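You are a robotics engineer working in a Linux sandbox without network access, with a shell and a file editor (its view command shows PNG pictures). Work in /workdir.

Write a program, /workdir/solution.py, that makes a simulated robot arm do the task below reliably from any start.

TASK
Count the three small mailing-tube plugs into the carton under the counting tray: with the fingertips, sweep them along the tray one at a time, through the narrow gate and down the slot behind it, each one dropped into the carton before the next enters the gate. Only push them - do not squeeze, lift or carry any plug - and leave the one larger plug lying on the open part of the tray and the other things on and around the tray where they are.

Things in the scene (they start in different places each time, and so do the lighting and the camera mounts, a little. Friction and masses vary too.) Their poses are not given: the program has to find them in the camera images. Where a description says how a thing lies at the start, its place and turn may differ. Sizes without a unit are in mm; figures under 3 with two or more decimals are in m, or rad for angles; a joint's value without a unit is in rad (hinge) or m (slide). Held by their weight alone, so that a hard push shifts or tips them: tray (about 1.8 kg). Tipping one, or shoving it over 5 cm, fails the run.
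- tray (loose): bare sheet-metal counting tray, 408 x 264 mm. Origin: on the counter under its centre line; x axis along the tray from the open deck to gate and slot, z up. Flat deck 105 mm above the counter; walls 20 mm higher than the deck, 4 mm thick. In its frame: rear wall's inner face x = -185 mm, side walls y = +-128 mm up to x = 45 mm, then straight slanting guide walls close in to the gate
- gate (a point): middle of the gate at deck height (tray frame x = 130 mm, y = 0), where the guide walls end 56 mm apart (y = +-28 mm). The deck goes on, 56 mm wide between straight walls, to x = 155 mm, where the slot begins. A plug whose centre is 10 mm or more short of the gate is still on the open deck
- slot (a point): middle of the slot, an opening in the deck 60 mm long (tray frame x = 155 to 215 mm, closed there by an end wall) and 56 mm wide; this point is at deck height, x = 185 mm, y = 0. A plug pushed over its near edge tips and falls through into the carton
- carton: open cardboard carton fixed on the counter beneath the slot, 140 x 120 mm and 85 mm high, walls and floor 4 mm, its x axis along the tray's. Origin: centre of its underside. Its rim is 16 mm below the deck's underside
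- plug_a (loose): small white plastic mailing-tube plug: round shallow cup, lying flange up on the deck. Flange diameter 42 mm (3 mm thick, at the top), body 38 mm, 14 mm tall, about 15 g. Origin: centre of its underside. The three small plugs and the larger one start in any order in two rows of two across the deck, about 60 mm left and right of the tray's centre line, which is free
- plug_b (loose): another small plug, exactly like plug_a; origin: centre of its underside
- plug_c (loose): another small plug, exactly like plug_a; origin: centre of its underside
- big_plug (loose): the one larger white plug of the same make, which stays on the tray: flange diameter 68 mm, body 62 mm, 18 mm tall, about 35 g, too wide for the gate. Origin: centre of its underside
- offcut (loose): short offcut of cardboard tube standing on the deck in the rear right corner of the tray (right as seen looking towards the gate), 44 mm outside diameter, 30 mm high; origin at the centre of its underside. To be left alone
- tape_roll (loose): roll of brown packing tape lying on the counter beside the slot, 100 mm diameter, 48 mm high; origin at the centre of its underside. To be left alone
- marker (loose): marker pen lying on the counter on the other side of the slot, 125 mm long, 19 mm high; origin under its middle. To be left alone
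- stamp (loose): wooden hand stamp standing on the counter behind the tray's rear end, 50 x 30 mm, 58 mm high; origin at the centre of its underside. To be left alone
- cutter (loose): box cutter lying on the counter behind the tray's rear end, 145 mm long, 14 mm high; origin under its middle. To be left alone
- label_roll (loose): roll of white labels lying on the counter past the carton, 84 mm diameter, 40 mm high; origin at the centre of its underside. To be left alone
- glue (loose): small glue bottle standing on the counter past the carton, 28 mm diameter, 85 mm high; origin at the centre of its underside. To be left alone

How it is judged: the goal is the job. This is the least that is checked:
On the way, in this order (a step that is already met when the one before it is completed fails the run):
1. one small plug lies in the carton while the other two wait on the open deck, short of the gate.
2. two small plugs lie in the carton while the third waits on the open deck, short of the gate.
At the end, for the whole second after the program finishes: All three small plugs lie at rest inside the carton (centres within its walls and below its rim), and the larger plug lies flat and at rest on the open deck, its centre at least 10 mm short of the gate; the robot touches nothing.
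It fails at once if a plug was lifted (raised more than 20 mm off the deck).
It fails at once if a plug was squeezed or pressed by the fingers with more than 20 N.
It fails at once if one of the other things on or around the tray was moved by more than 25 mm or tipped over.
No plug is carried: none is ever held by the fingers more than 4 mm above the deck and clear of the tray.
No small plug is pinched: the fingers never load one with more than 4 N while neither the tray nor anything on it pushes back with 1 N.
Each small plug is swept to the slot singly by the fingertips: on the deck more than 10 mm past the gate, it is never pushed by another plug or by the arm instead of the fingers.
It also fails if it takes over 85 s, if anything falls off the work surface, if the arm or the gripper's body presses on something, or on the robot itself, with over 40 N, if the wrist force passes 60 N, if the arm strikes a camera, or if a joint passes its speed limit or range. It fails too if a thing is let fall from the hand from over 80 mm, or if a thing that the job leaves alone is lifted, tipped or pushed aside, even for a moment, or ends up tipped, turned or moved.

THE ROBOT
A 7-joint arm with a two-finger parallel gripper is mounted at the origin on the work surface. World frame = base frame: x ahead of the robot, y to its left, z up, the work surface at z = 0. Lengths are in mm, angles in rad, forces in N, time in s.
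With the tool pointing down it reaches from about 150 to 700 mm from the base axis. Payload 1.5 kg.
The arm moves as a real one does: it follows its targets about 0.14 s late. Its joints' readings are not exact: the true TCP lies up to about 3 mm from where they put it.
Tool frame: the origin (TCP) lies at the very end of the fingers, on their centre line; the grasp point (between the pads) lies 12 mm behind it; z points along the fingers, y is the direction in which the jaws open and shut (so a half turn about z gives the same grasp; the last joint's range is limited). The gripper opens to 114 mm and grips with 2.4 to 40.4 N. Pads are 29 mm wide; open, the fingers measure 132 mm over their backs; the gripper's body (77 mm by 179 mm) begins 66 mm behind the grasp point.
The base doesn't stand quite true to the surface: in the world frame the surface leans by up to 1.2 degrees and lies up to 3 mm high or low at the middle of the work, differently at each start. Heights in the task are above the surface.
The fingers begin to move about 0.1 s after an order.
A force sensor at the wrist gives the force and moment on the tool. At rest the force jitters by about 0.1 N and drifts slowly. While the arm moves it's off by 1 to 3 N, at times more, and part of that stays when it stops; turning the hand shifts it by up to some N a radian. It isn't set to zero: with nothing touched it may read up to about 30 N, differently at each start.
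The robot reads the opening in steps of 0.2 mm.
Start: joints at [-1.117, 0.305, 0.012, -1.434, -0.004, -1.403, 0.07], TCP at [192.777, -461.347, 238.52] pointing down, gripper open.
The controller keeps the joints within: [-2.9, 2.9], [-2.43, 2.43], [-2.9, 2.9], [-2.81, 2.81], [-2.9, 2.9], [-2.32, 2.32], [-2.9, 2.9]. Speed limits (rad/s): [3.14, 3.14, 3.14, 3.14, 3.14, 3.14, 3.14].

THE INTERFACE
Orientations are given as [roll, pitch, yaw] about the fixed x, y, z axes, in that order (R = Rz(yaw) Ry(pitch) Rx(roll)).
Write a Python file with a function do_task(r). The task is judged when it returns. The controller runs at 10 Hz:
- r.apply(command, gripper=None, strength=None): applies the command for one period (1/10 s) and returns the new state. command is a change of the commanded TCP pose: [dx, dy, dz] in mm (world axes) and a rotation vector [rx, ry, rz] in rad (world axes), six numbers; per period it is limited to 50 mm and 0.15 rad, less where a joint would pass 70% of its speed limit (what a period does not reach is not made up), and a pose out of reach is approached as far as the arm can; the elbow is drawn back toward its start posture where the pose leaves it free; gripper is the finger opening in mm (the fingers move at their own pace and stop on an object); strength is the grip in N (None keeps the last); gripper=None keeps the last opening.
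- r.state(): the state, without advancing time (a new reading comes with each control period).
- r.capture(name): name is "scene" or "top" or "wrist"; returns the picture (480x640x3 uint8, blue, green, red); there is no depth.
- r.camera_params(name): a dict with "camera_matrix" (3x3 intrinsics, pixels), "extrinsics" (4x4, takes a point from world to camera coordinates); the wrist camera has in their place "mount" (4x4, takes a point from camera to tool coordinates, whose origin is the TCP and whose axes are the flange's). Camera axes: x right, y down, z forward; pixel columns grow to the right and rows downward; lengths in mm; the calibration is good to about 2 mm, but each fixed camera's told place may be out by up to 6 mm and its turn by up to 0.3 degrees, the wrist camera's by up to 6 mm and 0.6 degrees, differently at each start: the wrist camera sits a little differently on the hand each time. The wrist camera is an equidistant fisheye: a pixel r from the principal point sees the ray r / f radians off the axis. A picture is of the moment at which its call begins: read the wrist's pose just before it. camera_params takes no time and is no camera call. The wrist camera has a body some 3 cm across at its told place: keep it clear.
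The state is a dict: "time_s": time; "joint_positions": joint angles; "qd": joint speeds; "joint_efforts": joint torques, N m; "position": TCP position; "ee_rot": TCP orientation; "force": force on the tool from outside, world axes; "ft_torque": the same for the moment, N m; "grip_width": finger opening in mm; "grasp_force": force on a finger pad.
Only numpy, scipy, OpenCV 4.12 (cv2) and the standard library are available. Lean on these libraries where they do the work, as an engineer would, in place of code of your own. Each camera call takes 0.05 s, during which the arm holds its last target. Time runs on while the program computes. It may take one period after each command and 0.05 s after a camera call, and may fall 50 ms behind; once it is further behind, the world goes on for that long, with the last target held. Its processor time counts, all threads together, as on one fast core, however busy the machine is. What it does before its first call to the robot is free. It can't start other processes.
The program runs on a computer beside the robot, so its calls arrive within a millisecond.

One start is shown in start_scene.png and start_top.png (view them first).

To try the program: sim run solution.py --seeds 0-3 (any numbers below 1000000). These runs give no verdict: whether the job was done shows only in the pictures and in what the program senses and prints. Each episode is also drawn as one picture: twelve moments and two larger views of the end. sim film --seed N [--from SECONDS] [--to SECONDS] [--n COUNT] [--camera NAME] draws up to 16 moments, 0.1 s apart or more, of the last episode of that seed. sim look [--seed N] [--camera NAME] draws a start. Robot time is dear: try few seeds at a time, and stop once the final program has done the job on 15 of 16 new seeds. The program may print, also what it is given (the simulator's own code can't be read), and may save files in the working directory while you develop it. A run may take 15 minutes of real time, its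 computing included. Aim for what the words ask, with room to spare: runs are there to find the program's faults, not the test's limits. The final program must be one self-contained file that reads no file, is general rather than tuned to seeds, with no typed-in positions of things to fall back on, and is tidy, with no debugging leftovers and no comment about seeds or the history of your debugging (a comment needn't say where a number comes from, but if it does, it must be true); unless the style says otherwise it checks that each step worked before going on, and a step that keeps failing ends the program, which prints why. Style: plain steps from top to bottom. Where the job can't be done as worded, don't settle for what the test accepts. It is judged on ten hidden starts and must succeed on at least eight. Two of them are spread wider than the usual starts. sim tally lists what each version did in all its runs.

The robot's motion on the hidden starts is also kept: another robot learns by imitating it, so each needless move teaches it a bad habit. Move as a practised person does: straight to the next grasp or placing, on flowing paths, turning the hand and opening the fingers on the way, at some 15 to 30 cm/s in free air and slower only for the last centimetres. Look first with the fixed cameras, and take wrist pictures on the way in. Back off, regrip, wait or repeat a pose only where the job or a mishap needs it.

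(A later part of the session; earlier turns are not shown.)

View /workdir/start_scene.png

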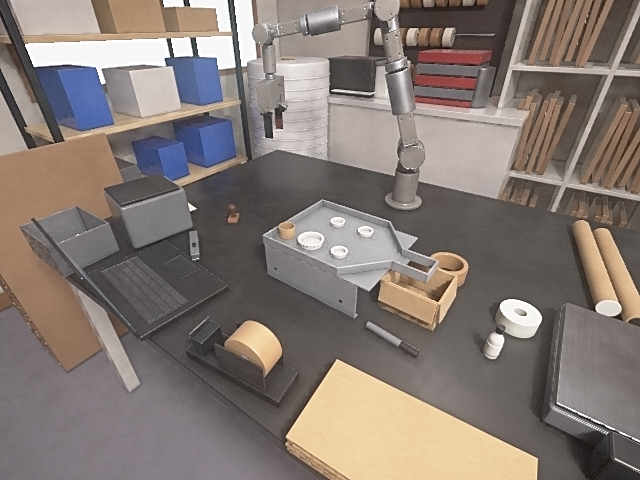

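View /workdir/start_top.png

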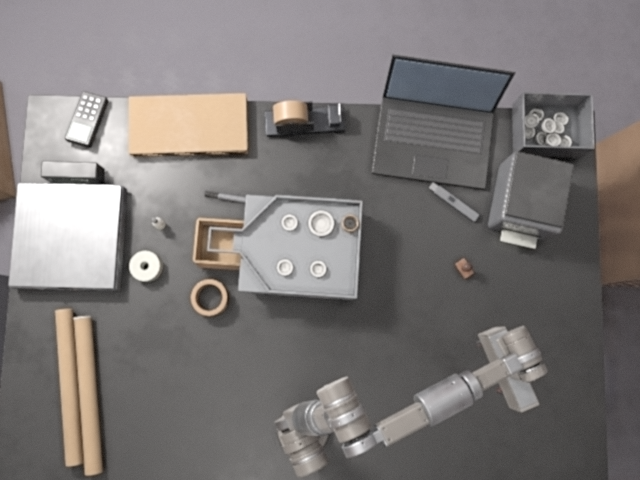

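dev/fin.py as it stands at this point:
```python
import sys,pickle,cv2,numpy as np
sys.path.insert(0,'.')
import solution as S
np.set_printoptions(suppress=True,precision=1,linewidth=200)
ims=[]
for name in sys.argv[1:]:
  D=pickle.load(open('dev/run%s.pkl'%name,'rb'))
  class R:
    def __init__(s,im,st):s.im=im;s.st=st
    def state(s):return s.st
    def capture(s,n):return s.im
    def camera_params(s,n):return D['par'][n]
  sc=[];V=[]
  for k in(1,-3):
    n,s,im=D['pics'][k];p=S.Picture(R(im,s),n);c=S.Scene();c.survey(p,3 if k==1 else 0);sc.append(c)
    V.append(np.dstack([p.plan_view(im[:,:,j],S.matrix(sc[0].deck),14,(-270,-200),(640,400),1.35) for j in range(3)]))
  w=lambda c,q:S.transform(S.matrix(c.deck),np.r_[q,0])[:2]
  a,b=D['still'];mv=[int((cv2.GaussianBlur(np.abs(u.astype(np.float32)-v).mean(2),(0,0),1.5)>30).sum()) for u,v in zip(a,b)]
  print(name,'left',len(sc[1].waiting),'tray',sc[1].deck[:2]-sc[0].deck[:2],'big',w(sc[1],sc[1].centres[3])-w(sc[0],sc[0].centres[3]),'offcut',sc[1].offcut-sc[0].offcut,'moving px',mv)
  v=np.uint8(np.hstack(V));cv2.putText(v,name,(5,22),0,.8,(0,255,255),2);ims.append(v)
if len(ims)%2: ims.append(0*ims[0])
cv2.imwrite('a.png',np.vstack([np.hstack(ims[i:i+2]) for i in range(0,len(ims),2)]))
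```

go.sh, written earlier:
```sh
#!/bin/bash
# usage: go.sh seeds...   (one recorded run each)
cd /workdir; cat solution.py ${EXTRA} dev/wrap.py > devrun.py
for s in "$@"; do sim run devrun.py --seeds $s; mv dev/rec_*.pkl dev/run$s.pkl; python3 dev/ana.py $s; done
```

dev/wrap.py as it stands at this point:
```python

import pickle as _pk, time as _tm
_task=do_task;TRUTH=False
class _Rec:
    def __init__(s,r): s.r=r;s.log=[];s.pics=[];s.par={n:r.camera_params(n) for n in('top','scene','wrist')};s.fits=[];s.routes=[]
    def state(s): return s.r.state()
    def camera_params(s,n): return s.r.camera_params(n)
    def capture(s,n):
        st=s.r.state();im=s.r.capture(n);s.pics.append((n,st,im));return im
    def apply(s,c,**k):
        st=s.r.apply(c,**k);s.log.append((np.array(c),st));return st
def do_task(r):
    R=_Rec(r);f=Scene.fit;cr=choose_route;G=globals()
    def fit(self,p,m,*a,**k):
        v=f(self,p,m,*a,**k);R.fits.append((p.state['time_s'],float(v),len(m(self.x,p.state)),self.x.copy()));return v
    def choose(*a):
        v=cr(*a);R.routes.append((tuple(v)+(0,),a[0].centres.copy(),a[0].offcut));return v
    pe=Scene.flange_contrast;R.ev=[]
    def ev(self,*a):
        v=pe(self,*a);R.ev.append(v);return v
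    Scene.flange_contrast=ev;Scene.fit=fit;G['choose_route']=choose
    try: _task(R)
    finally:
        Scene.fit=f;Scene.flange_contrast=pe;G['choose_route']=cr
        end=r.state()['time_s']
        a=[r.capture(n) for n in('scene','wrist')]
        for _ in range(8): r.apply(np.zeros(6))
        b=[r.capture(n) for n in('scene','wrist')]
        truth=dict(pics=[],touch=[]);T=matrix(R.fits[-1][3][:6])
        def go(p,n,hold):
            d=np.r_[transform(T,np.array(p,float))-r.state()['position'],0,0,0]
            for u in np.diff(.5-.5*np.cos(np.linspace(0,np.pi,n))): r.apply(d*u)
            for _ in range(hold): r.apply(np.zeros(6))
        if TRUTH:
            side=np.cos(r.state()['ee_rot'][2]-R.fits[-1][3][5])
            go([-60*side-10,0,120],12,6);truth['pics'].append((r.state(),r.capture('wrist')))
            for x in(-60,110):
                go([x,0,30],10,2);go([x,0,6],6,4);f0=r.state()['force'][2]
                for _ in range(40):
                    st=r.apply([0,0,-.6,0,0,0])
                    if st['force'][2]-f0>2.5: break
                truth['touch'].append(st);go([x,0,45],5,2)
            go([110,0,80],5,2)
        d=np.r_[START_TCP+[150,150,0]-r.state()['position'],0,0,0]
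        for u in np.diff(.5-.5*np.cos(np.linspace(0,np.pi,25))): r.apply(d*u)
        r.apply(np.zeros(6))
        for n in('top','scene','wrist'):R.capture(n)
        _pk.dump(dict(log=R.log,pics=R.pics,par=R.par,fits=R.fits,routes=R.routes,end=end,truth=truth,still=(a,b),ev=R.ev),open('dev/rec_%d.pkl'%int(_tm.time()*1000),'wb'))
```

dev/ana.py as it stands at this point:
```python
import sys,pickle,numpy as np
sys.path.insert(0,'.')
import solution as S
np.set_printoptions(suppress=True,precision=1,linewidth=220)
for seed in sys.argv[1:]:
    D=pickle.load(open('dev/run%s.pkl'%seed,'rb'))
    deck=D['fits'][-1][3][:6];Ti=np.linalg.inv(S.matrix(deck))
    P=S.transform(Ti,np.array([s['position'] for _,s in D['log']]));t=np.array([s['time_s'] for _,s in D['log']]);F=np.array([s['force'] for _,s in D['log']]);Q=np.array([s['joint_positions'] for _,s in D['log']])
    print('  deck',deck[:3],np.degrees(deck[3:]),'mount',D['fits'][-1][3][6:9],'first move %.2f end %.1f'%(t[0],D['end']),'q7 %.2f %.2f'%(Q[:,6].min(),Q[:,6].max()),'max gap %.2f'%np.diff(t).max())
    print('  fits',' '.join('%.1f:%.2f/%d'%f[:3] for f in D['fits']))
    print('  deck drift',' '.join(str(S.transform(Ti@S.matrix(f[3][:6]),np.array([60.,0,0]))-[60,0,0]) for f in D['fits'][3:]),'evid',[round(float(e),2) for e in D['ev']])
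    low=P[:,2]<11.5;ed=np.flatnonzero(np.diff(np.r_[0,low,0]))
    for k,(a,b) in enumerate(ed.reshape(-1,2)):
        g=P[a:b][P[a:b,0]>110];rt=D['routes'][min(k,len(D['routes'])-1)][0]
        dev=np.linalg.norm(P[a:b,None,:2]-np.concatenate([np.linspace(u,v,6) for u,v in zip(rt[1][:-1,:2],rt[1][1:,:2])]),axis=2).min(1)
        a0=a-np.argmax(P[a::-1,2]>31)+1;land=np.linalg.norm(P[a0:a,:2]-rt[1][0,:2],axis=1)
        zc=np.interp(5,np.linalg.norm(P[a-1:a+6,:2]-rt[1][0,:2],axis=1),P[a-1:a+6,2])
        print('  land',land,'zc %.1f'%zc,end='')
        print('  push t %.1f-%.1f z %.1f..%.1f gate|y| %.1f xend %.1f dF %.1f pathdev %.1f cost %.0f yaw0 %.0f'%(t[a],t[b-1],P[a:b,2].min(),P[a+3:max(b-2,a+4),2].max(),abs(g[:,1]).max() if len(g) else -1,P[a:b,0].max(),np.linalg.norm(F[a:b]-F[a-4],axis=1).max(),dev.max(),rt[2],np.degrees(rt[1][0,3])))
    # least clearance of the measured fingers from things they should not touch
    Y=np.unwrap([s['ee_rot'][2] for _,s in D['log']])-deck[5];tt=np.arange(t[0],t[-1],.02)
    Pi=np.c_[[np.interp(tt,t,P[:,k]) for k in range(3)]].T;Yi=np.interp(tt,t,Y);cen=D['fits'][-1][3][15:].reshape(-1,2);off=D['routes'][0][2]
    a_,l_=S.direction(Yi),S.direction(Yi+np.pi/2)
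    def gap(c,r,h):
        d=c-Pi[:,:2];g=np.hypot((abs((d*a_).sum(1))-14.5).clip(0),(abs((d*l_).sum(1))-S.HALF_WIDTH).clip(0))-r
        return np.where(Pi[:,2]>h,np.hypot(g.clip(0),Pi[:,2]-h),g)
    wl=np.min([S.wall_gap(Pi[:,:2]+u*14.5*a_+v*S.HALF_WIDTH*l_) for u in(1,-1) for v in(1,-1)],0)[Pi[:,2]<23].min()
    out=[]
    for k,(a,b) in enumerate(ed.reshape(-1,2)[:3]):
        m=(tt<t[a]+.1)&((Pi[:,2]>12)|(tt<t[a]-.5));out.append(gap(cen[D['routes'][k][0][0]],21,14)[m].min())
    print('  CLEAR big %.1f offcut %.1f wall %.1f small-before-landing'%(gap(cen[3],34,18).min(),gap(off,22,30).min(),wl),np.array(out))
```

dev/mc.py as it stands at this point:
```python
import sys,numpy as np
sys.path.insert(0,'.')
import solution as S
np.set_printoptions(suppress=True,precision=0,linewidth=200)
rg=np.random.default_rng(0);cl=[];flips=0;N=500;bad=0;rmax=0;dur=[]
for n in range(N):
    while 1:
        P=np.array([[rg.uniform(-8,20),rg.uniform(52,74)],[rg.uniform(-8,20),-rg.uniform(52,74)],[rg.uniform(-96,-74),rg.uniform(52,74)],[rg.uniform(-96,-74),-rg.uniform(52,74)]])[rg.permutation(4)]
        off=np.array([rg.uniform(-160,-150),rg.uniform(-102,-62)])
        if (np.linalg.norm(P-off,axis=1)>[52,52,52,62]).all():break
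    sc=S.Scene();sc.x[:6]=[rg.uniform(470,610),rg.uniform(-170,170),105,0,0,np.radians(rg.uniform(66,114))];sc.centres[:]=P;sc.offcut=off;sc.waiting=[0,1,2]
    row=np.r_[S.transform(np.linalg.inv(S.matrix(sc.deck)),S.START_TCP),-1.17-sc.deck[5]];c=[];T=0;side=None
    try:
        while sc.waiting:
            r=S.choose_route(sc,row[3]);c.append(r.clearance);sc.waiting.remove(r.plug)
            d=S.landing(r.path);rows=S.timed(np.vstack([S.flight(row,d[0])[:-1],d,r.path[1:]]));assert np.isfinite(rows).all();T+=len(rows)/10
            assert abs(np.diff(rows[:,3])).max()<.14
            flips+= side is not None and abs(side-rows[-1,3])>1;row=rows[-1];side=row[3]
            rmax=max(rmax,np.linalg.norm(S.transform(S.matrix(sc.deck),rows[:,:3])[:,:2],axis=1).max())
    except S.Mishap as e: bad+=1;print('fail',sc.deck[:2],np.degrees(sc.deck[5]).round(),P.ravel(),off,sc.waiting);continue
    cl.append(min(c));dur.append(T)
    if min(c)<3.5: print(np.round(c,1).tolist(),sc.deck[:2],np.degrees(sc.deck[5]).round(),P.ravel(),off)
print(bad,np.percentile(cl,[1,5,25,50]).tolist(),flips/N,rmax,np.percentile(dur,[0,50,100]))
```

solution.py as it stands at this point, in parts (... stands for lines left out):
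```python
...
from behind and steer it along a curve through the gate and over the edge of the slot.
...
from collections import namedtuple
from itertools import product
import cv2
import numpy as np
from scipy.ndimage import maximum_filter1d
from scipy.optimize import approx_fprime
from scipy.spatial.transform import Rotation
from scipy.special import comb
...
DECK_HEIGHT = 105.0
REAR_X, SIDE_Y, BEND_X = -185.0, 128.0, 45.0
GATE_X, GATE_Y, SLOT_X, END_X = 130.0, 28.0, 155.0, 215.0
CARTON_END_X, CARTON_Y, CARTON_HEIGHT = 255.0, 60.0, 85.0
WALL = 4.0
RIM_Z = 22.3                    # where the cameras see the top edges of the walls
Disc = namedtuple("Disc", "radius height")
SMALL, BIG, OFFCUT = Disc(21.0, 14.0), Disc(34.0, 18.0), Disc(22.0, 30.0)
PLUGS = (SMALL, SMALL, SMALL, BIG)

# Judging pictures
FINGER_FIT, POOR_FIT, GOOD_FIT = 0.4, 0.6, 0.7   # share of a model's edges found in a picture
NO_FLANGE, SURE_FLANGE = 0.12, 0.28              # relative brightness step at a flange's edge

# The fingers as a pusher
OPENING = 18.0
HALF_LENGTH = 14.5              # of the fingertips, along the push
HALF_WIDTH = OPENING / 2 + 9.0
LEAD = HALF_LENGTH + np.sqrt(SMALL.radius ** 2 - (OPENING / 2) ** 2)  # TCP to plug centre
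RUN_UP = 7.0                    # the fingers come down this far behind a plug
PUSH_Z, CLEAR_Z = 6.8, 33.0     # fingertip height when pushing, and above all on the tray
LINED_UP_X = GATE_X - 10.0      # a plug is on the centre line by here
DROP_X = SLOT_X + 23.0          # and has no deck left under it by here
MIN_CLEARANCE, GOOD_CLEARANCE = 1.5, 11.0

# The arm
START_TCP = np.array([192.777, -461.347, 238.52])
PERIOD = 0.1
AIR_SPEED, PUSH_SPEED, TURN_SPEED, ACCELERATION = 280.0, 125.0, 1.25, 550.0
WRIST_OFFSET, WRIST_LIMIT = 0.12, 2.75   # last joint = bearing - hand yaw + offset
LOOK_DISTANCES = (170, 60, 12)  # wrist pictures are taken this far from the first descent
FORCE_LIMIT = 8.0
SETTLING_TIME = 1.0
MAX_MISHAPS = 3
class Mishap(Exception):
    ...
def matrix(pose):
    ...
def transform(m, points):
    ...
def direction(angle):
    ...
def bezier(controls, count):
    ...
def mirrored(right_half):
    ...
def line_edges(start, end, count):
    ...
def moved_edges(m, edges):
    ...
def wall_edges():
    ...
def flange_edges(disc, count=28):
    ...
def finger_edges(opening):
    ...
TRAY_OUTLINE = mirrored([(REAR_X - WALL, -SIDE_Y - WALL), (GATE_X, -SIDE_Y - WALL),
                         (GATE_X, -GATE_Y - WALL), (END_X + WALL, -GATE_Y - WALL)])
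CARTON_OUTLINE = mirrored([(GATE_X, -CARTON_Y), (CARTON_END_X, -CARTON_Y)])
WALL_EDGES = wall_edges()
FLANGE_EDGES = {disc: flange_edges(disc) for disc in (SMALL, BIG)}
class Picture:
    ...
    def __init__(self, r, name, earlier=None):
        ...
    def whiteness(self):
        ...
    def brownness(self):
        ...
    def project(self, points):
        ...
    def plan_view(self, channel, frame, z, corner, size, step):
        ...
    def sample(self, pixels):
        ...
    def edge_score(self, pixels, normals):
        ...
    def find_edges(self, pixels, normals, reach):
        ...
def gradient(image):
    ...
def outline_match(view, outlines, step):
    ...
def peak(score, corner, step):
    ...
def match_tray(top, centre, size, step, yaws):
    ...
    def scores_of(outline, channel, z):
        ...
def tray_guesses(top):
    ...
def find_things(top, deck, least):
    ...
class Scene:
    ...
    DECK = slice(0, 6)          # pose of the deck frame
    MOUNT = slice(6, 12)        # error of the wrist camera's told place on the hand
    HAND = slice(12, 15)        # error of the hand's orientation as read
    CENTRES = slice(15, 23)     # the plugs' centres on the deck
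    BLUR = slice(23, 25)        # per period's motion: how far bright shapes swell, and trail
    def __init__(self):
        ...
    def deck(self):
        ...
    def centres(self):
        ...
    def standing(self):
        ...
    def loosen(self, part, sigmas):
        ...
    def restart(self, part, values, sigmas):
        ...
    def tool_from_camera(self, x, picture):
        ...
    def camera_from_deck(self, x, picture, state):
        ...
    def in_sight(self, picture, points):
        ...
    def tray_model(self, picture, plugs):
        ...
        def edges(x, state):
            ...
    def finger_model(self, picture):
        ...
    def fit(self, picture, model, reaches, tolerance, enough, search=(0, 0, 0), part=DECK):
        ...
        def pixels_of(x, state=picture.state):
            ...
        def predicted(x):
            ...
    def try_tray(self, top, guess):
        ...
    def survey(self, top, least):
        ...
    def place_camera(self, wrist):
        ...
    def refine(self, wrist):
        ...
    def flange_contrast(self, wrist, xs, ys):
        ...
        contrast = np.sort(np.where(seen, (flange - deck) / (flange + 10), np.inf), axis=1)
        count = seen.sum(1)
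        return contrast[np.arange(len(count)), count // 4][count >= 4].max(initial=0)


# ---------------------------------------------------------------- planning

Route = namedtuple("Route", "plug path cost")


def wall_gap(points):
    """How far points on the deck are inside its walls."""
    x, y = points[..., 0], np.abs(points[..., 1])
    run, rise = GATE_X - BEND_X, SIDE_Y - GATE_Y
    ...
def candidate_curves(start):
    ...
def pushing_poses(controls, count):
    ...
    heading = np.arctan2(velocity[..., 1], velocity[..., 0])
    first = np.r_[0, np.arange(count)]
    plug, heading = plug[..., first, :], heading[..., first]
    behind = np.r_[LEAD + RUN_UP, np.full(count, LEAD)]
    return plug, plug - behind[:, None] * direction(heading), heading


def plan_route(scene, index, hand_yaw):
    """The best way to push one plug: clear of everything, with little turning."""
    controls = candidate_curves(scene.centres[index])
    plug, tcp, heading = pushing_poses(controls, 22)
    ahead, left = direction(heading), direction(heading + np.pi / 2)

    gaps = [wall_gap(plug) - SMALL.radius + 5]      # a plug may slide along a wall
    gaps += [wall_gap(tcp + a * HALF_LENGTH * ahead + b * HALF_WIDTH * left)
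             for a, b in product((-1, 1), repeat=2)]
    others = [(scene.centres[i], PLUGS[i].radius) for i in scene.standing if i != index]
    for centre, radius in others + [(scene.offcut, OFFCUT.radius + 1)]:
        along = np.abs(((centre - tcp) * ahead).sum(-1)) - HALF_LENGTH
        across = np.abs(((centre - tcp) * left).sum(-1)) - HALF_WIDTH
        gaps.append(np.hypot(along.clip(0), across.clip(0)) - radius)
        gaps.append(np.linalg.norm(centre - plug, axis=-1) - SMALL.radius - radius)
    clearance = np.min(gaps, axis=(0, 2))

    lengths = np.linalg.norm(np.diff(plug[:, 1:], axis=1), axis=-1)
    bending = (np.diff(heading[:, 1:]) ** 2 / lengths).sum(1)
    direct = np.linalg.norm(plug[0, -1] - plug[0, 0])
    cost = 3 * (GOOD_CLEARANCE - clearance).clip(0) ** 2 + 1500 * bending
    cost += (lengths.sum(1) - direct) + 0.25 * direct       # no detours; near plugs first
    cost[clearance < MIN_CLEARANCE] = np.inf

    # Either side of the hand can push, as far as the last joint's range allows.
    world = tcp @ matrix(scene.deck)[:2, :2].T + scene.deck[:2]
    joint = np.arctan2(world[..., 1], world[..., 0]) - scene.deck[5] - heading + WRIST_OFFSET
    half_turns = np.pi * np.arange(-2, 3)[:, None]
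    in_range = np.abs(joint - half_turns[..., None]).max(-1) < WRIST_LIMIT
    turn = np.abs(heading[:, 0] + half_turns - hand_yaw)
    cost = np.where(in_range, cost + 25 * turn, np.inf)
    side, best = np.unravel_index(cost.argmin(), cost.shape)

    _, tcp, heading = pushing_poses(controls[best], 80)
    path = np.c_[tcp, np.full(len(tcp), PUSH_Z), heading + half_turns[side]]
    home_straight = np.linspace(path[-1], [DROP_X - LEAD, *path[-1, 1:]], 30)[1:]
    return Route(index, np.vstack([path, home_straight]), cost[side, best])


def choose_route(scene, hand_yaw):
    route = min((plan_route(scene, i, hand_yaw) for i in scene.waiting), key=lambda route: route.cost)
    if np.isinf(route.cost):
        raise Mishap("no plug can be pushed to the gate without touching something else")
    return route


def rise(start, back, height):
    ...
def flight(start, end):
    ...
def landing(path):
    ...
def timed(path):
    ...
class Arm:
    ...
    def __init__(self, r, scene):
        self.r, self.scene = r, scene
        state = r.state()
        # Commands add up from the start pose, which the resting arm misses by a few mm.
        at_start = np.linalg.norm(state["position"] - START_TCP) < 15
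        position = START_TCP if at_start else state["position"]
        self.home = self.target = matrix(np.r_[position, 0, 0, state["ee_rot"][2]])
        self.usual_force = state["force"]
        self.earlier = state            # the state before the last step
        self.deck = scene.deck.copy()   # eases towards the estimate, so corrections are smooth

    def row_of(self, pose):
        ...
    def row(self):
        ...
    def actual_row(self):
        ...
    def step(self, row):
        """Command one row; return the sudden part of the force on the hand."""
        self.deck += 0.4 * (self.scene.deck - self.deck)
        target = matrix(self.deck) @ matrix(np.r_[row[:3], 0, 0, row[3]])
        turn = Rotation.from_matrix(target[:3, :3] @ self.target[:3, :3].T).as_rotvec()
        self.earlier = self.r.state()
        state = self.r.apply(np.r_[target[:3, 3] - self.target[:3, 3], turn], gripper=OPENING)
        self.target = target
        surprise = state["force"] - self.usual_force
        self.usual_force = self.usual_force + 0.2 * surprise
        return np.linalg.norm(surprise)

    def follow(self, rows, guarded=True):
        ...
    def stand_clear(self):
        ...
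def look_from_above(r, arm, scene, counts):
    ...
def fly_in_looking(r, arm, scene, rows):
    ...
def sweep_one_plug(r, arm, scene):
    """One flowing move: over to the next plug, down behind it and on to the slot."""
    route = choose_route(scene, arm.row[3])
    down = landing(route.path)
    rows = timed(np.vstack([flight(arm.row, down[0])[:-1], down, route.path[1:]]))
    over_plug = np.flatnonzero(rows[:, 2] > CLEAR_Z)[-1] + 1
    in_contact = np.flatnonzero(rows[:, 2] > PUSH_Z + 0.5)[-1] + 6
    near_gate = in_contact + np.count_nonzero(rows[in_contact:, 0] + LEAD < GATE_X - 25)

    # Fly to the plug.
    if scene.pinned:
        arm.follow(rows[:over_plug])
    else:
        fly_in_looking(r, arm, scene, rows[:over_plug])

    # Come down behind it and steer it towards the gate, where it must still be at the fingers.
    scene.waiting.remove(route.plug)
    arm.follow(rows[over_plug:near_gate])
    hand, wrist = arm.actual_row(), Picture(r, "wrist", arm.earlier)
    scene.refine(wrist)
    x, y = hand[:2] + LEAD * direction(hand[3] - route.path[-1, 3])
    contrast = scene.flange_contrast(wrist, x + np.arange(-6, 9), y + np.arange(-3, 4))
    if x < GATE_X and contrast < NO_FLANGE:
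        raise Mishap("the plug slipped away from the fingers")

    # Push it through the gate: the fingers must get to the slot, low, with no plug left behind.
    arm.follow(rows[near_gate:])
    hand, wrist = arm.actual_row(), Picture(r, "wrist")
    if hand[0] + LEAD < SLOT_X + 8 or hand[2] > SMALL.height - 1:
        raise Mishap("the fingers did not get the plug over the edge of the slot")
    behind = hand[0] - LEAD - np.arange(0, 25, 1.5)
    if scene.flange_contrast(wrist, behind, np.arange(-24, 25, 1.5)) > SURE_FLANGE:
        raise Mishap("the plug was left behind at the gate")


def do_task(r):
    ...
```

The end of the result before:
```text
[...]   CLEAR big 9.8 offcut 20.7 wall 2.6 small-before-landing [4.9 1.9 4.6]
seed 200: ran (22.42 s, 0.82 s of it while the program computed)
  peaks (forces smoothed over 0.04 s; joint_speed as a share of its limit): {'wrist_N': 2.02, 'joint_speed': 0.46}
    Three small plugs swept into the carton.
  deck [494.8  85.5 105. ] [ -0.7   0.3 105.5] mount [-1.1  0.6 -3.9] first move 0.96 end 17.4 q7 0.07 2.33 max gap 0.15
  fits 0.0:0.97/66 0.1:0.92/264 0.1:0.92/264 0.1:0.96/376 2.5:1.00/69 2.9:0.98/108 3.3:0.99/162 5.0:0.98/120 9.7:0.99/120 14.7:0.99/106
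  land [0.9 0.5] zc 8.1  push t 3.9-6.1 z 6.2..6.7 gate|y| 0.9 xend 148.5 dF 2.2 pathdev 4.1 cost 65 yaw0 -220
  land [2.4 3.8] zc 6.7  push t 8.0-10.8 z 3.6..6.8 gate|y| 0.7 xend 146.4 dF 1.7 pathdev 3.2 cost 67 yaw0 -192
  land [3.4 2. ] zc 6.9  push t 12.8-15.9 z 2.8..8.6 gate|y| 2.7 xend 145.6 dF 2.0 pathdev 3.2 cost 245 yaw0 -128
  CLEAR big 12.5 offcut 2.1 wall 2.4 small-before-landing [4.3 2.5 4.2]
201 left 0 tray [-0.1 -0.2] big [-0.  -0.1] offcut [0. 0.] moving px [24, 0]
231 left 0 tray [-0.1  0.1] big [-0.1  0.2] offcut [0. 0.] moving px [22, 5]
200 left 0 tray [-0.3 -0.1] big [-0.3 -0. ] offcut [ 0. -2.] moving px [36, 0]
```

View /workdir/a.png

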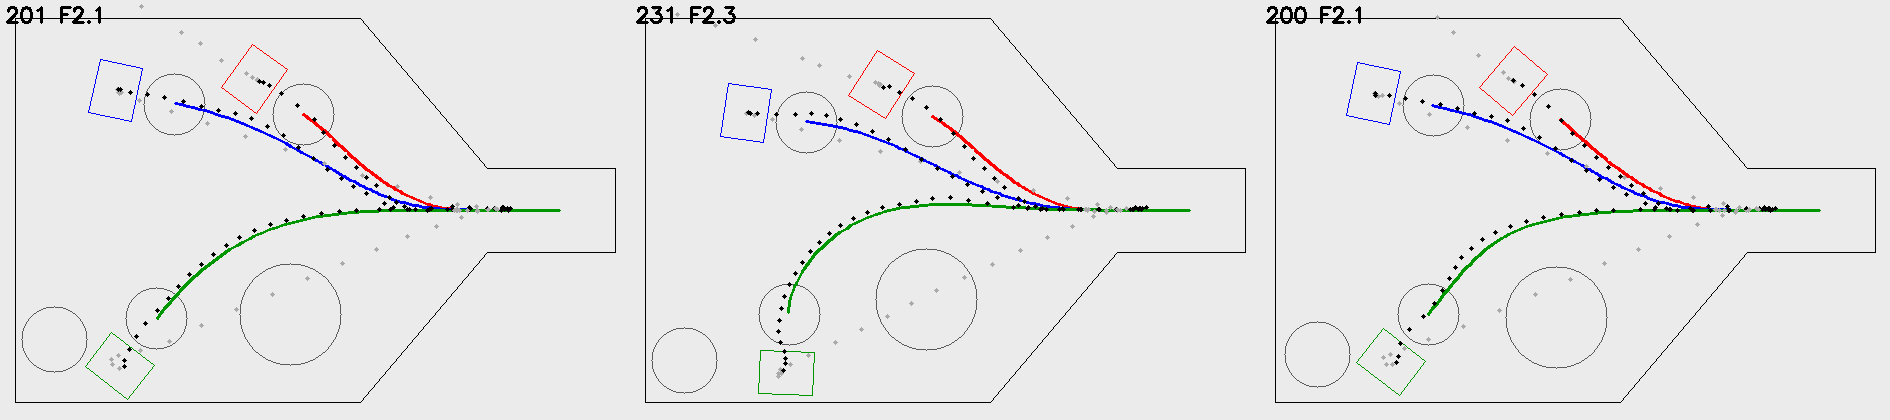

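```bash
cd /workdir; python3 - <<'E'
exec(open('dev/edit.py').read())
rep("OPENING = 18.0\n","OPENING, NARROW_OPENING = 18.0, 6.0     # the narrow one is for landing in a cramped spot\n")
rep("HALF_WIDTH = OPENING / 2 + 9.0\n","FINGER_THICKNESS = 9.0\n")
rep("MIN_CLEARANCE, GOOD_CLEARANCE = 1.5, 11.0","MIN_CLEARANCE, CRAMPED, GOOD_CLEARANCE = 1.5, 8.0, 11.0")
rep('"plug path cost"','"plug opening path cost clearance"')
rep('''def plan_route(scene, index, hand_yaw):
    """The best way to push one plug: clear of everything, with little turning."""''','''def plan_route(scene, index, hand_yaw, opening):
    """The best way to push one plug, landing with this opening: clear, with little turning."""''')
rep("    ahead, left = direction(heading), direction(heading + np.pi / 2)\n","""    ahead, left = direction(heading), direction(heading + np.pi / 2)
    half_width = np.where(np.arange(heading.shape[1]) < 2, opening, OPENING) / 2 + FINGER_THICKNESS
""")
rep("b * HALF_WIDTH * left","b * half_width[:, None] * left");rep("- HALF_WIDTH\n","- half_width\n")
rep("Route(index, np.vstack([path, home_straight]), cost[side, best])","Route(index, opening, np.vstack([path, home_straight]), cost[side, best], clearance[best])")
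between("    route = min((plan_route","    if np.isinf",'''    """The next plug to push, and how."""
    for opening in (OPENING, NARROW_OPENING):
        routes = [plan_route(scene, i, hand_yaw, opening) for i in scene.waiting]
        route = min(routes, key=lambda route: route.cost)
        if np.isfinite(route.cost) and route.clearance > CRAMPED:
            break
''')
rep("gripper=OPENING)","gripper=self.opening)")
rep("        self.usual_force = state[\"force\"]\n","        self.opening = OPENING\n        self.usual_force = state[\"force\"]\n")
rep("""[-1] + 6
    near_gate = in_contact + np.count_nonzero(rows[in_contact:, 0] + LEAD < GATE_X - 25)

    # Fly to the plug.
""","""[-1] + 4
    near_gate = in_contact + max(3, np.count_nonzero(rows[in_contact:, 0] + LEAD < GATE_X - 25))

    # Fly to the plug.
    arm.opening = route.opening
""")
rep("    arm.follow(rows[over_plug:near_gate])\n","    arm.follow(rows[over_plug:in_contact])\n    arm.opening = OPENING\n    arm.follow(rows[in_contact:near_gate])\n")
save()
w=open('dev/wrap.py').read().replace("tuple(v)+(0,)","(v.plug,v.path,v.clearance,v.opening)");open('dev/wrap.py','w').write(w)
a=open('dev/ana.py').read().replace("cost %.0f","clear %.1f")
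a=a.replace("    a_,l_=","    HW=np.interp(tt,t,[s['grip_width'] for _,s in D['log']])/2+9\n    a_,l_=").replace("v*S.HALF_WIDTH*l_","v*HW[:,None]*l_").replace("S.HALF_WIDTH","HW").replace("np.array(out))","np.array(out),'open',[r[0][3] for r in D['routes']])")
open('dev/ana.py','w').write(a)
E
sed -i 's/if min(c)<3.5/if min(c)<3/' dev/mc.py; OMP_NUM_THREADS=1 python3 dev/mc.py | tail -4; dev/go.sh 201 200 | grep -v -e '^1 run' -e drawn -e 'deck drift' -e printed; python3 dev/fin.py 201 200; sim film --seed 201 --from 12.0 --to 13.6 --n 12 --camera wrist; cp $(ls -t pics/part_*_201.png | head -1) w.png
```

View /workdir/w.png

```text
[12.0, 12.0, 2.9] [474. 129.] 94.0 [-87.  67. -90. -73.   7.  63.  -6. -70.] [-156.  -97.]
0 [5.712244825349501, 7.313413014952647, 9.175987621942197, 10.058418187774294] 0.12 763.0689216655275 [13. 15. 17.]
seed 201: ran (22.29 s, 0.59 s of it while the program computed)
  peaks (forces smoothed over 0.04 s; joint_speed as a share of its limit): {'wrist_N': 2.48, 'joint_speed': 0.44}
    Three small plugs swept into the carton.
  deck [511.7 -26.3 101.3] [-0.2 -0.4 93. ] mount [ 0.4  0.7 -4.3] first move 0.79 end 17.3 q7 0.07 2.34 max gap 0.15
  fits 0.0:0.95/66 0.1:0.92/264 0.1:0.92/264 0.1:0.95/376 2.1:1.00/87 2.5:1.00/132 2.9:0.99/180 4.6:0.99/119 9.4:0.98/125 14.6:0.96/107
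  land [2.6 2.3] zc 8.9  push t 3.5-5.8 z 6.0..6.8 gate|y| 0.6 xend 145.1 dF 2.0 pathdev 1.5 clear 12.0 yaw0 -216
  land [3.3 2.5] zc 7.1  push t 7.7-10.6 z 3.7..6.9 gate|y| 1.3 xend 145.2 dF 1.6 pathdev 3.8 clear 12.0 yaw0 -192
  land [2.  3.2] zc 6.3  push t 12.6-15.8 z 3.1..8.9 gate|y| 0.9 xend 144.1 dF 2.0 pathdev 2.2 clear 6.8 yaw0 -132
  CLEAR big 12.4 offcut 4.8 wall 5.2 small-before-landing [2.7 2.9 3.9] open [18.0, 18.0, 6.0]
seed 200: ran (22.36 s, 0.76 s of it while the program computed)
  peaks (forces smoothed over 0.04 s; joint_speed as a share of its limit): {'wrist_N': 2.02, 'joint_speed': 0.46}
    Three small plugs swept into the carton.
  deck [494.8  85.5 105. ] [ -0.7   0.3 105.5] mount [-1.1  0.6 -3.9] first move 0.96 end 17.4 q7 0.07 2.33 max gap 0.15
  fits 0.0:0.97/66 0.1:0.92/264 0.1:0.92/264 0.1:0.96/376 2.5:1.00/69 2.9:0.98/108 3.3:0.99/162 5.0:0.98/120 9.7:0.99/120 14.7:0.99/106
  land [0.9 0.5] zc 8.1  push t 3.9-6.1 z 6.2..6.7 gate|y| 0.8 xend 148.5 dF 2.2 pathdev 4.1 clear 11.8 yaw0 -220
  land [2.5 3.8] zc 6.7  push t 8.0-10.8 z 3.6..6.8 gate|y| 0.7 xend 146.4 dF 1.7 pathdev 3.2 clear 12.0 yaw0 -192
  land [3.4 2. ] zc 6.9  push t 12.8-15.9 z 2.8..8.6 gate|y| 2.7 xend 145.6 dF 2.0 pathdev 3.2 clear 7.8 yaw0 -128
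  CLEAR big 12.5 offcut 7.3 wall 6.2 small-before-landing [4.3 2.4 4.2] open [18.0, 18.0, 6.0]
201 left 0 tray [-0.1 -0.2] big [-0.  -0.1] offcut [0. 0.] moving px [1, 0]
200 left 0 tray [-0.3 -0.1] big [-0.3 -0. ] offcut [ 0. -2.] moving px [56, 0]
picture: /workdir/pics/part_2_201.png
```

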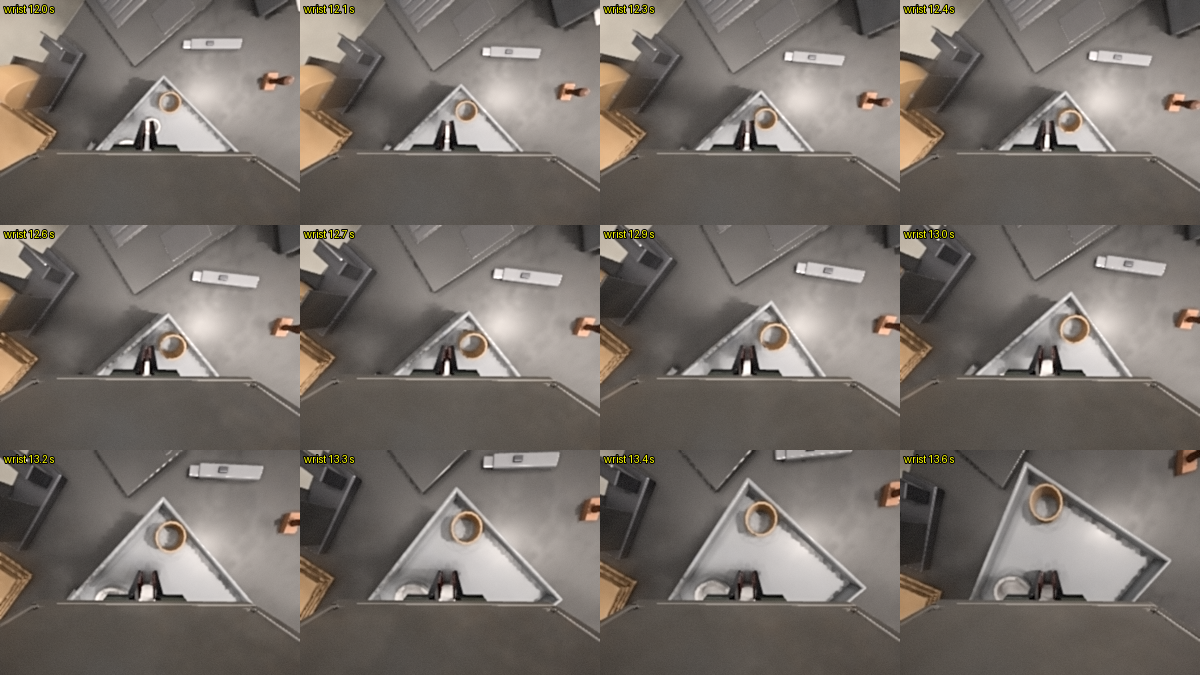

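```bash
cd /workdir; sed -n 1,60p solution.py; echo ...; sed -n '/^def match_tray/,/^# -* planning/p' solution.py; awk 'length>105{print FILENAME": "FNR": "length}' solution.py; python3 -m pyflakes solution.py 2>&1 | head
```

```bash
cd /workdir; sed -n '/^def plan_route/,/^def rise/p;/^# -* the job/,$p' solution.py
```

```text
"""Sweep the three small plugs off the counting tray into the carton, one at a time.

The top camera finds the tray and what lies on it. Wrist pictures taken on the way in
then fix the tray relative to the fingertips. The slightly parted fingers cradle a plug
from behind and steer it along a curve through the gate and over the edge of the slot.

Units are mm, rad, N and s. The deck frame is the tray's frame raised to the deck.
A pose is [x, y, z, roll, pitch, yaw]; a path row is [x, y, z, hand yaw] in the deck frame.
"""
from collections import namedtuple
from itertools import product

import cv2
import numpy as np
from scipy.ndimage import maximum_filter1d
from scipy.optimize import approx_fprime
from scipy.spatial.transform import Rotation
from scipy.special import comb

# The tray and the things on it
DECK_HEIGHT = 105.0
REAR_X, SIDE_Y, BEND_X = -185.0, 128.0, 45.0
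GATE_X, GATE_Y, SLOT_X, END_X = 130.0, 28.0, 155.0, 215.0
CARTON_END_X, CARTON_Y, CARTON_HEIGHT = 255.0, 60.0, 85.0
WALL = 4.0
RIM_Z = 22.3                    # where the cameras see the top edges of the walls
Disc = namedtuple("Disc", "radius height")
SMALL, BIG, OFFCUT = Disc(21.0, 14.0), Disc(34.0, 18.0), Disc(22.0, 30.0)
PLUGS = (SMALL, SMALL, SMALL, BIG)

# Judging pictures
FINGER_FIT, POOR_FIT, GOOD_FIT = 0.4, 0.6, 0.7   # share of a model's edges found in a picture
NO_FLANGE, SURE_FLANGE = 0.12, 0.28              # relative brightness step at a flange's edge

# The fingers as a pusher
OPENING, NARROW_OPENING = 18.0, 6.0     # the narrow one is for landing in a cramped spot
HALF_LENGTH = 14.5              # of the fingertips, along the push
FINGER_THICKNESS = 9.0
LEAD = HALF_LENGTH + np.sqrt(SMALL.radius ** 2 - (OPENING / 2) ** 2)  # TCP to plug centre
RUN_UP = 7.0                    # the fingers come down this far behind a plug
PUSH_Z, CLEAR_Z = 6.8, 33.0     # fingertip height when pushing, and above all on the tray
LINED_UP_X = GATE_X - 10.0      # a plug is on the centre line by here
DROP_X = SLOT_X + 23.0          # and has no deck left under it by here
MIN_CLEARANCE, CRAMPED, GOOD_CLEARANCE = 1.5, 8.0, 11.0

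# The arm
START_TCP = np.array([192.777, -461.347, 238.52])
PERIOD = 0.1
AIR_SPEED, PUSH_SPEED, TURN_SPEED, ACCELERATION = 280.0, 125.0, 1.25, 550.0
WRIST_OFFSET, WRIST_LIMIT = 0.12, 2.75   # last joint = bearing - hand yaw + offset
LOOK_DISTANCES = (170, 60, 12)  # wrist pictures are taken this far from the first descent
FORCE_LIMIT = 8.0
SETTLING_TIME = 1.0
MAX_MISHAPS = 3


class Mishap(Exception):
    """A step did not work; looking again and retrying may cure it."""


...
def match_tray(top, centre, size, step, yaws):
    """Best score and deck pose of the grey tray and its brown carton at each of these yaws."""
    corner = np.subtract(centre, size / 2)

    def scores_of(outline, channel, z):
        view = top.plan_view(channel, np.eye(4), z, corner, (size, size), step)
        turned = (outline @ direction(np.array([yaw, yaw + np.pi / 2])) for yaw in yaws)
        return np.array(list(outline_match(view, turned, step)))

    maps = scores_of(TRAY_OUTLINE, top.whiteness(), DECK_HEIGHT + 15)
    maps += 0.4 * scores_of(CARTON_OUTLINE, top.brownness(), CARTON_HEIGHT)
    scores, places = zip(*(peak(score, corner, step) for score in maps))
    return np.array(scores), np.array([[*xy, DECK_HEIGHT, 0, 0, yaw] for xy, yaw in zip(places, yaws)])


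def tray_guesses(top):
    """Rough poses of the deck frame anywhere within the arm's reach, the likeliest first."""
    scores, poses = match_tray(top, (450, 0), 1000, 10.0, np.radians(np.arange(-180, 180, 6)))
    summits = np.flatnonzero(scores == maximum_filter1d(scores, 7, mode="wrap"))
    for pose in poses[summits[np.argsort(-scores[summits])][:5]]:
        fine_scores, fine = match_tray(top, pose[:2], 560, 4.0, pose[5] + np.radians(np.arange(-6, 7, 2)))
        yield fine[fine_scores.argmax()]


def find_things(top, deck, least):
    """Centres of the small plugs (least are expected for sure), the big plug and the offcut."""
    step, corner, size = 2.0, (REAR_X, -SIDE_Y), (END_X - REAR_X, 2 * SIDE_Y)
    view = top.plan_view(top.whiteness(), deck, SMALL.height, corner, size, step)
    spots = np.dstack(np.indices(view.shape)[::-1]) * step + corner
    circles = (FLANGE_EDGES[disc][:, :2] for disc in (SMALL, BIG))
    small_score, big_score = outline_match(view, circles, step)

    value, big = peak(big_score * (wall_gap(spots) > BIG.radius - 6), corner, step)
    if value < 0.3:
        raise Mishap("the big plug is not to be seen on the tray")
    free = (wall_gap(spots) > SMALL.radius - 6) & (spots[..., 0] < SLOT_X - 8)
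    free &= np.linalg.norm(spots - big, axis=2) > BIG.radius + SMALL.radius - 8
    smalls = []
    for _ in range(3):
        value, centre = peak(small_score * free, corner, step)
        if value > (0.3 if len(smalls) < least else 0.42):
            smalls.append(centre)
            free &= np.linalg.norm(spots - centre, axis=2) > 2 * SMALL.radius - 8

    # The offcut shows its side as well as its rim, so it is matched part of the way up.
    view = top.plan_view(top.brownness(), deck, 0.6 * OFFCUT.height, corner, size, step)
    ring = cv2.circle(np.zeros((27, 27), np.float32), (13, 13), round(OFFCUT.radius / step) - 1, 1, 1)
    rear_right = (wall_gap(spots) > OFFCUT.radius - 6) & (spots < 0).all(2)
    _, offcut = peak(cv2.filter2D(view, -1, ring) * rear_right, corner, step)
    return smalls, big, offcut


# ---------------------------------------------------------------- where things are

class Scene:
    """Kalman estimate of the deck's pose, the plugs on it and the wrist camera's errors."""

    DECK = slice(0, 6)          # pose of the deck frame
    MOUNT = slice(6, 12)        # error of the wrist camera's told place on the hand
    HAND = slice(12, 15)        # error of the hand's orientation as read
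    CENTRES = slice(15, 23)     # the plugs' centres on the deck
    BLUR = slice(23, 25)        # per period's motion: how far bright shapes swell, and trail

    def __init__(self):
        self.x, self.cov = np.zeros(25), np.eye(25)
        self.restart(self.MOUNT, 0, [4, 4, 4, 0.007, 0.007, 0.007])
        self.restart(self.HAND, 0, [0.007] * 3)
        self.restart(self.BLUR, [0.03, 0.1], [0.03, 0.07])
        self.cov[23, 24] = self.cov[24, 23] = 0.85 * 0.03 * 0.07    # both grow with exposure
        self.waiting = []                       # indices of the small plugs still to be pushed
        self.offcut = None
        self.camera_placed = False
        self.pinned = False                     # has the wrist camera fixed the deck's pose?

    @property
    def deck(self):
        return self.x[self.DECK]

    @property
    def centres(self):
        return self.x[self.CENTRES].reshape(-1, 2)

    @property
    def standing(self):
        """Indices of the plugs that lie where the estimate has them."""
        return self.waiting + [PLUGS.index(BIG)]

    def loosen(self, part, sigmas):
        self.cov[part, part] += np.diag(np.square(sigmas))

    def restart(self, part, values, sigmas):
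        self.x[part] = values
        self.cov[part, :] = self.cov[:, part] = 0
        self.loosen(part, sigmas)

    def tool_from_camera(self, x, picture):
        told = picture.params["mount"]
        mount = told @ matrix(np.r_[0, 0, 0, x[self.MOUNT][3:]])
        mount[:3, 3] += x[self.MOUNT][:3]
        return mount

    def camera_from_deck(self, x, picture, state):
        if "extrinsics" in picture.params:
            return picture.params["extrinsics"] @ matrix(x[self.DECK])
        tool = matrix(np.r_[state["position"], state["ee_rot"]])
        tool[:3, :3] = Rotation.from_rotvec(x[self.HAND]).as_matrix() @ tool[:3, :3]
        return np.linalg.solve(tool @ self.tool_from_camera(x, picture), matrix(x[self.DECK]))

    def in_sight(self, picture, points):
        """Which camera-frame points are in the picture and not hidden by the gripper."""
        pixels = picture.project(points)
        seen = ((pixels > 8) & (pixels < [632, 472])).all(1)
        if "mount" in picture.params:
            mount = self.tool_from_camera(self.x, picture)
            eye, rays = mount[:3, 3], points @ mount[:3, :3].T
            seen &= rays[:, 0] > -0.63 * rays[:, 2]     # beyond this lies the gripper's body
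            w = picture.state["grip_width"] / 2
            for side in (-1, 1):                        # a box around each finger
                box = np.array([[-17, side * (w - 2), -95], [17, side * (w + 13), 2]])
                crossings = (box[:, None] - eye) / rays
                seen &= crossings.min(0).max(1) > crossings.max(0).min(1)
        return seen

    def tray_model(self, picture, plugs):
        """The visible wall and flange edges, as a function of the estimate and robot state."""
        def edges(x, state):
            centres = np.pad(x[self.CENTRES].reshape(-1, 2), ((0, 0), (0, 4)))
            rows = np.vstack([WALL_EDGES] + [FLANGE_EDGES[PLUGS[i]] + centres[i] for i in plugs])
            return moved_edges(self.camera_from_deck(x, picture, state), rows)

        seen = self.in_sight(picture, edges(self.x, picture.state)[:, :3])
        return lambda x, state: edges(x, state)[seen]

    def finger_model(self, picture):
        rows = finger_edges(picture.state["grip_width"])
        return lambda x, state: moved_edges(np.linalg.inv(self.tool_from_camera(x, picture)), rows)

    def fit(self, picture, model, reaches, tolerance, enough, search=(0, 0, 0), part=DECK):
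        """Return the share of a model's edges that fit; if enough do, update the estimate.

        The position in that part of the estimate is first tried over +-search mm. Each edge
        is then sought within each reach in turn; reaches and tolerance are in pixels.
        """
        def pixels_of(x, state=picture.state):
            return picture.project(model(x, state)[:, :3])

        edges, pixels = model(self.x, picture.state), pixels_of(self.x)
        if len(edges) < 50:
            return 0.0
        along = picture.project(edges[:, :3] + edges[:, 3:]) - pixels
        normals = along[:, ::-1] * [-1, 1] / np.linalg.norm(along, axis=1, keepdims=True)

        motion = pixels - pixels_of(self.x, picture.earlier)
        smear = np.abs((motion * normals).sum(1))
        tolerance = tolerance + 0.04 * smear

        def predicted(x):
            swell, trail = x[self.BLUR]
            return pixels_of(x) + swell * smear[:, None] * normals - trail * motion

        axes = np.eye(len(self.x))[part][:3]
        slopes = np.array([pixels_of(self.x + axis) - pixels for axis in axes])
        spans = [np.linspace(-s, s, 2 * round(s / step) + 1) for s, step in zip(search, (2, 2, 4))]
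        shifts = np.array(list(product(*spans)))
        scores = picture.edge_score(predicted(self.x) + np.tensordot(shifts, slopes, 1), normals)
        x = self.x + shifts[scores.argmax()] @ axes

        jacobian = approx_fprime(x, lambda x: (predicted(x) * normals).sum(1), 1e-5)
        prior = np.linalg.inv(self.cov)
        for reach in reaches:
            pixels = predicted(x)
            found, contrast = picture.find_edges(pixels, normals, reach)
            error = ((found - pixels) * normals).sum(1)
            wanted = error + jacobian @ (x - self.x)
            for scale in np.linspace(reach, tolerance, 5):
                weights = (contrast > 5) / (2 * tolerance * (1 + (error / scale) ** 2)) ** 2
                information = prior + jacobian.T @ (weights[:, None] * jacobian)
                change = np.linalg.solve(information, jacobian.T @ (weights * wanted))
                error = wanted - jacobian @ change
            x = self.x + change
        share = np.mean((contrast > 5) & (np.abs(error) < 2 * tolerance))
        if share >= enough:
            self.x, self.cov = x, np.linalg.inv(information)
        return share

    def try_tray(self, top, guess):
        """Fit the tray's walls from a rough pose; return the share of their edges that fit."""
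        self.restart(self.DECK, guess, [6, 6, 2, 0.005, 0.005, 0.03])
        return self.fit(top, self.tray_model(top, []), reaches=(4, 3), tolerance=1.5, enough=0)

    def survey(self, top, least):
        """Find the tray and what lies on it, afresh, in the top camera's picture."""
        self.pinned = False
        self.restart(self.CENTRES, 0, [2] * 8)
        tried = {}
        for guess in tray_guesses(top):
            tried[self.try_tray(top, guess)] = guess
            if max(tried) > GOOD_FIT:
                break
        if self.try_tray(top, tried[max(tried)]) < POOR_FIT:
            raise Mishap("the top camera cannot make out the tray")
        smalls, big, self.offcut = find_things(top, matrix(self.deck), least)
        self.waiting = list(range(len(smalls)))
        self.centres[self.standing] = smalls + [big]
        self.fit(top, self.tray_model(top, self.standing), reaches=(2,), tolerance=1.5, enough=POOR_FIT)
        self.loosen(self.DECK, [10, 10, 5, 0.015, 0.015, 0.01])   # the top camera's own error
        self.loosen(self.CENTRES, [0.7] * 8)

    def place_camera(self, wrist):
        """Find the wrist camera's true place on the hand from the outline of the fingers."""
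        share = self.fit(wrist, self.finger_model(wrist), reaches=(5, 3, 2), tolerance=0.5,
                         enough=FINGER_FIT, search=(10, 10, 8), part=self.MOUNT)
        if share < FINGER_FIT:
            raise Mishap("the wrist camera cannot make out the fingers")
        self.camera_placed = True

    def refine(self, wrist):
        """Correct the estimate with a wrist picture of the tray; say whether it fitted."""
        self.loosen(self.DECK, [0.8, 0.8, 0.4, 0.001, 0.001, 0.001])
        share = self.fit(wrist, self.tray_model(wrist, self.standing), reaches=(5, 4, 3), tolerance=1.0,
                         enough=GOOD_FIT, search=(4, 4, 4) if self.pinned else (24, 24, 8))
        return share >= GOOD_FIT

    def flange_contrast(self, wrist, xs, ys):
        """How sharply a small flange stands out from the deck, at the best of these centres."""
        centres = np.array(list(product(xs, ys, [SMALL.height])))
        outward = np.pad(direction(np.linspace(0, 2 * np.pi, 56, endpoint=False)), ((0, 0), (0, 1)))
        frame = self.camera_from_deck(self.x, wrist, wrist.state)
        inside, outside = ((centres[:, None] + (SMALL.radius + side) * outward).reshape(-1, 3)
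                           for side in (-1.3, 1.3))
        seen = (wall_gap(outside) > 10) & self.in_sight(wrist, transform(frame, outside))
        flange, deck = (wrist.sample(wrist.project(transform(frame, ring)).reshape(len(centres), -1, 2))
                        for ring in (inside, outside))
        seen = seen.reshape(flange.shape)
        contrast = np.sort(np.where(seen, (flange - deck) / (flange + 10), np.inf), axis=1)
        count = seen.sum(1)
        return contrast[np.arange(len(count)), count // 4][count >= 4].max(initial=0)


# ---------------------------------------------------------------- planning
solution.py: 236: 106
```

```text
def plan_route(scene, index, hand_yaw, opening):
    """The best way to push one plug, landing with this opening: clear, with little turning."""
    controls = candidate_curves(scene.centres[index])
    plug, tcp, heading = pushing_poses(controls, 22)
    ahead, left = direction(heading), direction(heading + np.pi / 2)
    half_width = np.where(np.arange(heading.shape[1]) < 2, opening, OPENING) / 2 + FINGER_THICKNESS

    gaps = [wall_gap(plug) - SMALL.radius + 5]      # a plug may slide along a wall
    gaps += [wall_gap(tcp + a * HALF_LENGTH * ahead + b * half_width[:, None] * left)
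             for a, b in product((-1, 1), repeat=2)]
    others = [(scene.centres[i], PLUGS[i].radius) for i in scene.standing if i != index]
    for centre, radius in others + [(scene.offcut, OFFCUT.radius + 1)]:
        along = np.abs(((centre - tcp) * ahead).sum(-1)) - HALF_LENGTH
        across = np.abs(((centre - tcp) * left).sum(-1)) - half_width
        gaps.append(np.hypot(along.clip(0), across.clip(0)) - radius)
        gaps.append(np.linalg.norm(centre - plug, axis=-1) - SMALL.radius - radius)
    clearance = np.min(gaps, axis=(0, 2))

    lengths = np.linalg.norm(np.diff(plug[:, 1:], axis=1), axis=-1)
    bending = (np.diff(heading[:, 1:]) ** 2 / lengths).sum(1)
    direct = np.linalg.norm(plug[0, -1] - plug[0, 0])
    cost = 3 * (GOOD_CLEARANCE - clearance).clip(0) ** 2 + 1500 * bending
    cost += (lengths.sum(1) - direct) + 0.25 * direct       # no detours; near plugs first
    cost[clearance < MIN_CLEARANCE] = np.inf

    # Either side of the hand can push, as far as the last joint's range allows.
    world = tcp @ matrix(scene.deck)[:2, :2].T + scene.deck[:2]
    joint = np.arctan2(world[..., 1], world[..., 0]) - scene.deck[5] - heading + WRIST_OFFSET
    half_turns = np.pi * np.arange(-2, 3)[:, None]
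    in_range = np.abs(joint - half_turns[..., None]).max(-1) < WRIST_LIMIT
    turn = np.abs(heading[:, 0] + half_turns - hand_yaw)
    cost = np.where(in_range, cost + 25 * turn, np.inf)
    side, best = np.unravel_index(cost.argmin(), cost.shape)

    _, tcp, heading = pushing_poses(controls[best], 80)
    path = np.c_[tcp, np.full(len(tcp), PUSH_Z), heading + half_turns[side]]
    home_straight = np.linspace(path[-1], [DROP_X - LEAD, *path[-1, 1:]], 30)[1:]
    return Route(index, opening, np.vstack([path, home_straight]), cost[side, best], clearance[best])


def choose_route(scene, hand_yaw):
    """The next plug to push, and how."""
    for opening in (OPENING, NARROW_OPENING):
        routes = [plan_route(scene, i, hand_yaw, opening) for i in scene.waiting]
        route = min(routes, key=lambda route: route.cost)
        if np.isfinite(route.cost) and route.clearance > CRAMPED:
            break
    if np.isinf(route.cost):
        raise Mishap("no plug can be pushed to the gate without touching something else")
    return route


def rise(start, back, height):
# ---------------------------------------------------------------- the job

def look_from_above(r, arm, scene, counts):
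    """Find everything with the top camera, expecting one of these numbers of small plugs."""
    if not scene.camera_placed:
        scene.place_camera(Picture(r, "wrist"))
    scene.survey(Picture(r, "top"), min(counts))
    arm.deck = scene.deck.copy()
    if len(scene.waiting) not in counts:
        raise Mishap(f"the top camera sees {len(scene.waiting)} small plugs on the deck")


def fly_in_looking(r, arm, scene, rows):
    """Follow rows through the air, fixing the tray with wrist pictures on the way."""
    to_go = np.linalg.norm(rows[:, :3] - rows[-1, :3], axis=1)
    *legs, last_leg = np.split(rows, [np.count_nonzero(to_go > mm) for mm in LOOK_DISTANCES])
    for leg in legs:
        arm.follow(leg)
        scene.pinned = scene.refine(Picture(r, "wrist", arm.earlier))
    if not scene.pinned:
        raise Mishap("the wrist camera cannot make out the tray")
    arm.follow(last_leg)


def sweep_one_plug(r, arm, scene):
    """One flowing move: over to the next plug, down behind it and on to the slot."""
    route = choose_route(scene, arm.row[3])
    down = landing(route.path)
    rows = timed(np.vstack([flight(arm.row, down[0])[:-1], down, route.path[1:]]))
    over_plug = np.flatnonzero(rows[:, 2] > CLEAR_Z)[-1] + 1
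    in_contact = np.flatnonzero(rows[:, 2] > PUSH_Z + 0.5)[-1] + 4
    near_gate = in_contact + max(3, np.count_nonzero(rows[in_contact:, 0] + LEAD < GATE_X - 25))

    # Fly to the plug.
    arm.opening = route.opening
    if scene.pinned:
        arm.follow(rows[:over_plug])
    else:
        fly_in_looking(r, arm, scene, rows[:over_plug])

    # Come down behind it and steer it towards the gate, where it must still be at the fingers.
    scene.waiting.remove(route.plug)
    arm.follow(rows[over_plug:in_contact])
    arm.opening = OPENING
    arm.follow(rows[in_contact:near_gate])
    hand, wrist = arm.actual_row(), Picture(r, "wrist", arm.earlier)
    scene.refine(wrist)
    x, y = hand[:2] + LEAD * direction(hand[3] - route.path[-1, 3])
    contrast = scene.flange_contrast(wrist, x + np.arange(-6, 9), y + np.arange(-3, 4))
    if x < GATE_X and contrast < NO_FLANGE:
        raise Mishap("the plug slipped away from the fingers")

    # Push it through the gate: the fingers must get to the slot, low, with no plug left behind.
    arm.follow(rows[near_gate:])
    hand, wrist = arm.actual_row(), Picture(r, "wrist")
    if hand[0] + LEAD < SLOT_X + 8 or hand[2] > SMALL.height - 1:
        raise Mishap("the fingers did not get the plug over the edge of the slot")
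    behind = hand[0] - LEAD - np.arange(0, 25, 1.5)
    if scene.flange_contrast(wrist, behind, np.arange(-24, 25, 1.5)) > SURE_FLANGE:
        raise Mishap("the plug was left behind at the gate")


def do_task(r):
    scene = Scene()
    arm = Arm(r, scene)
    counts = [3]            # how many small plugs may be on the deck
    for _ in range(MAX_MISHAPS + 1):
        try:
            look_from_above(r, arm, scene, counts)
            while scene.waiting:
                counts = [len(scene.waiting), len(scene.waiting) - 1]
                sweep_one_plug(r, arm, scene)
            break
        except Mishap as mishap:
            print(f"Mishap: {mishap}.")
            arm.stand_clear()
    else:
        print("Giving up: the job keeps failing.")
        return

    # Lift the fingers out of the gate and let the last plug come to rest.
    if arm.row[2] < CLEAR_Z:
        arm.follow(timed(rise(arm.row, 35, 2 * CLEAR_Z)), guarded=False)
    arm.follow([arm.row] * round(SETTLING_TIME / PERIOD))
    print("Three small plugs swept into the carton.")
```

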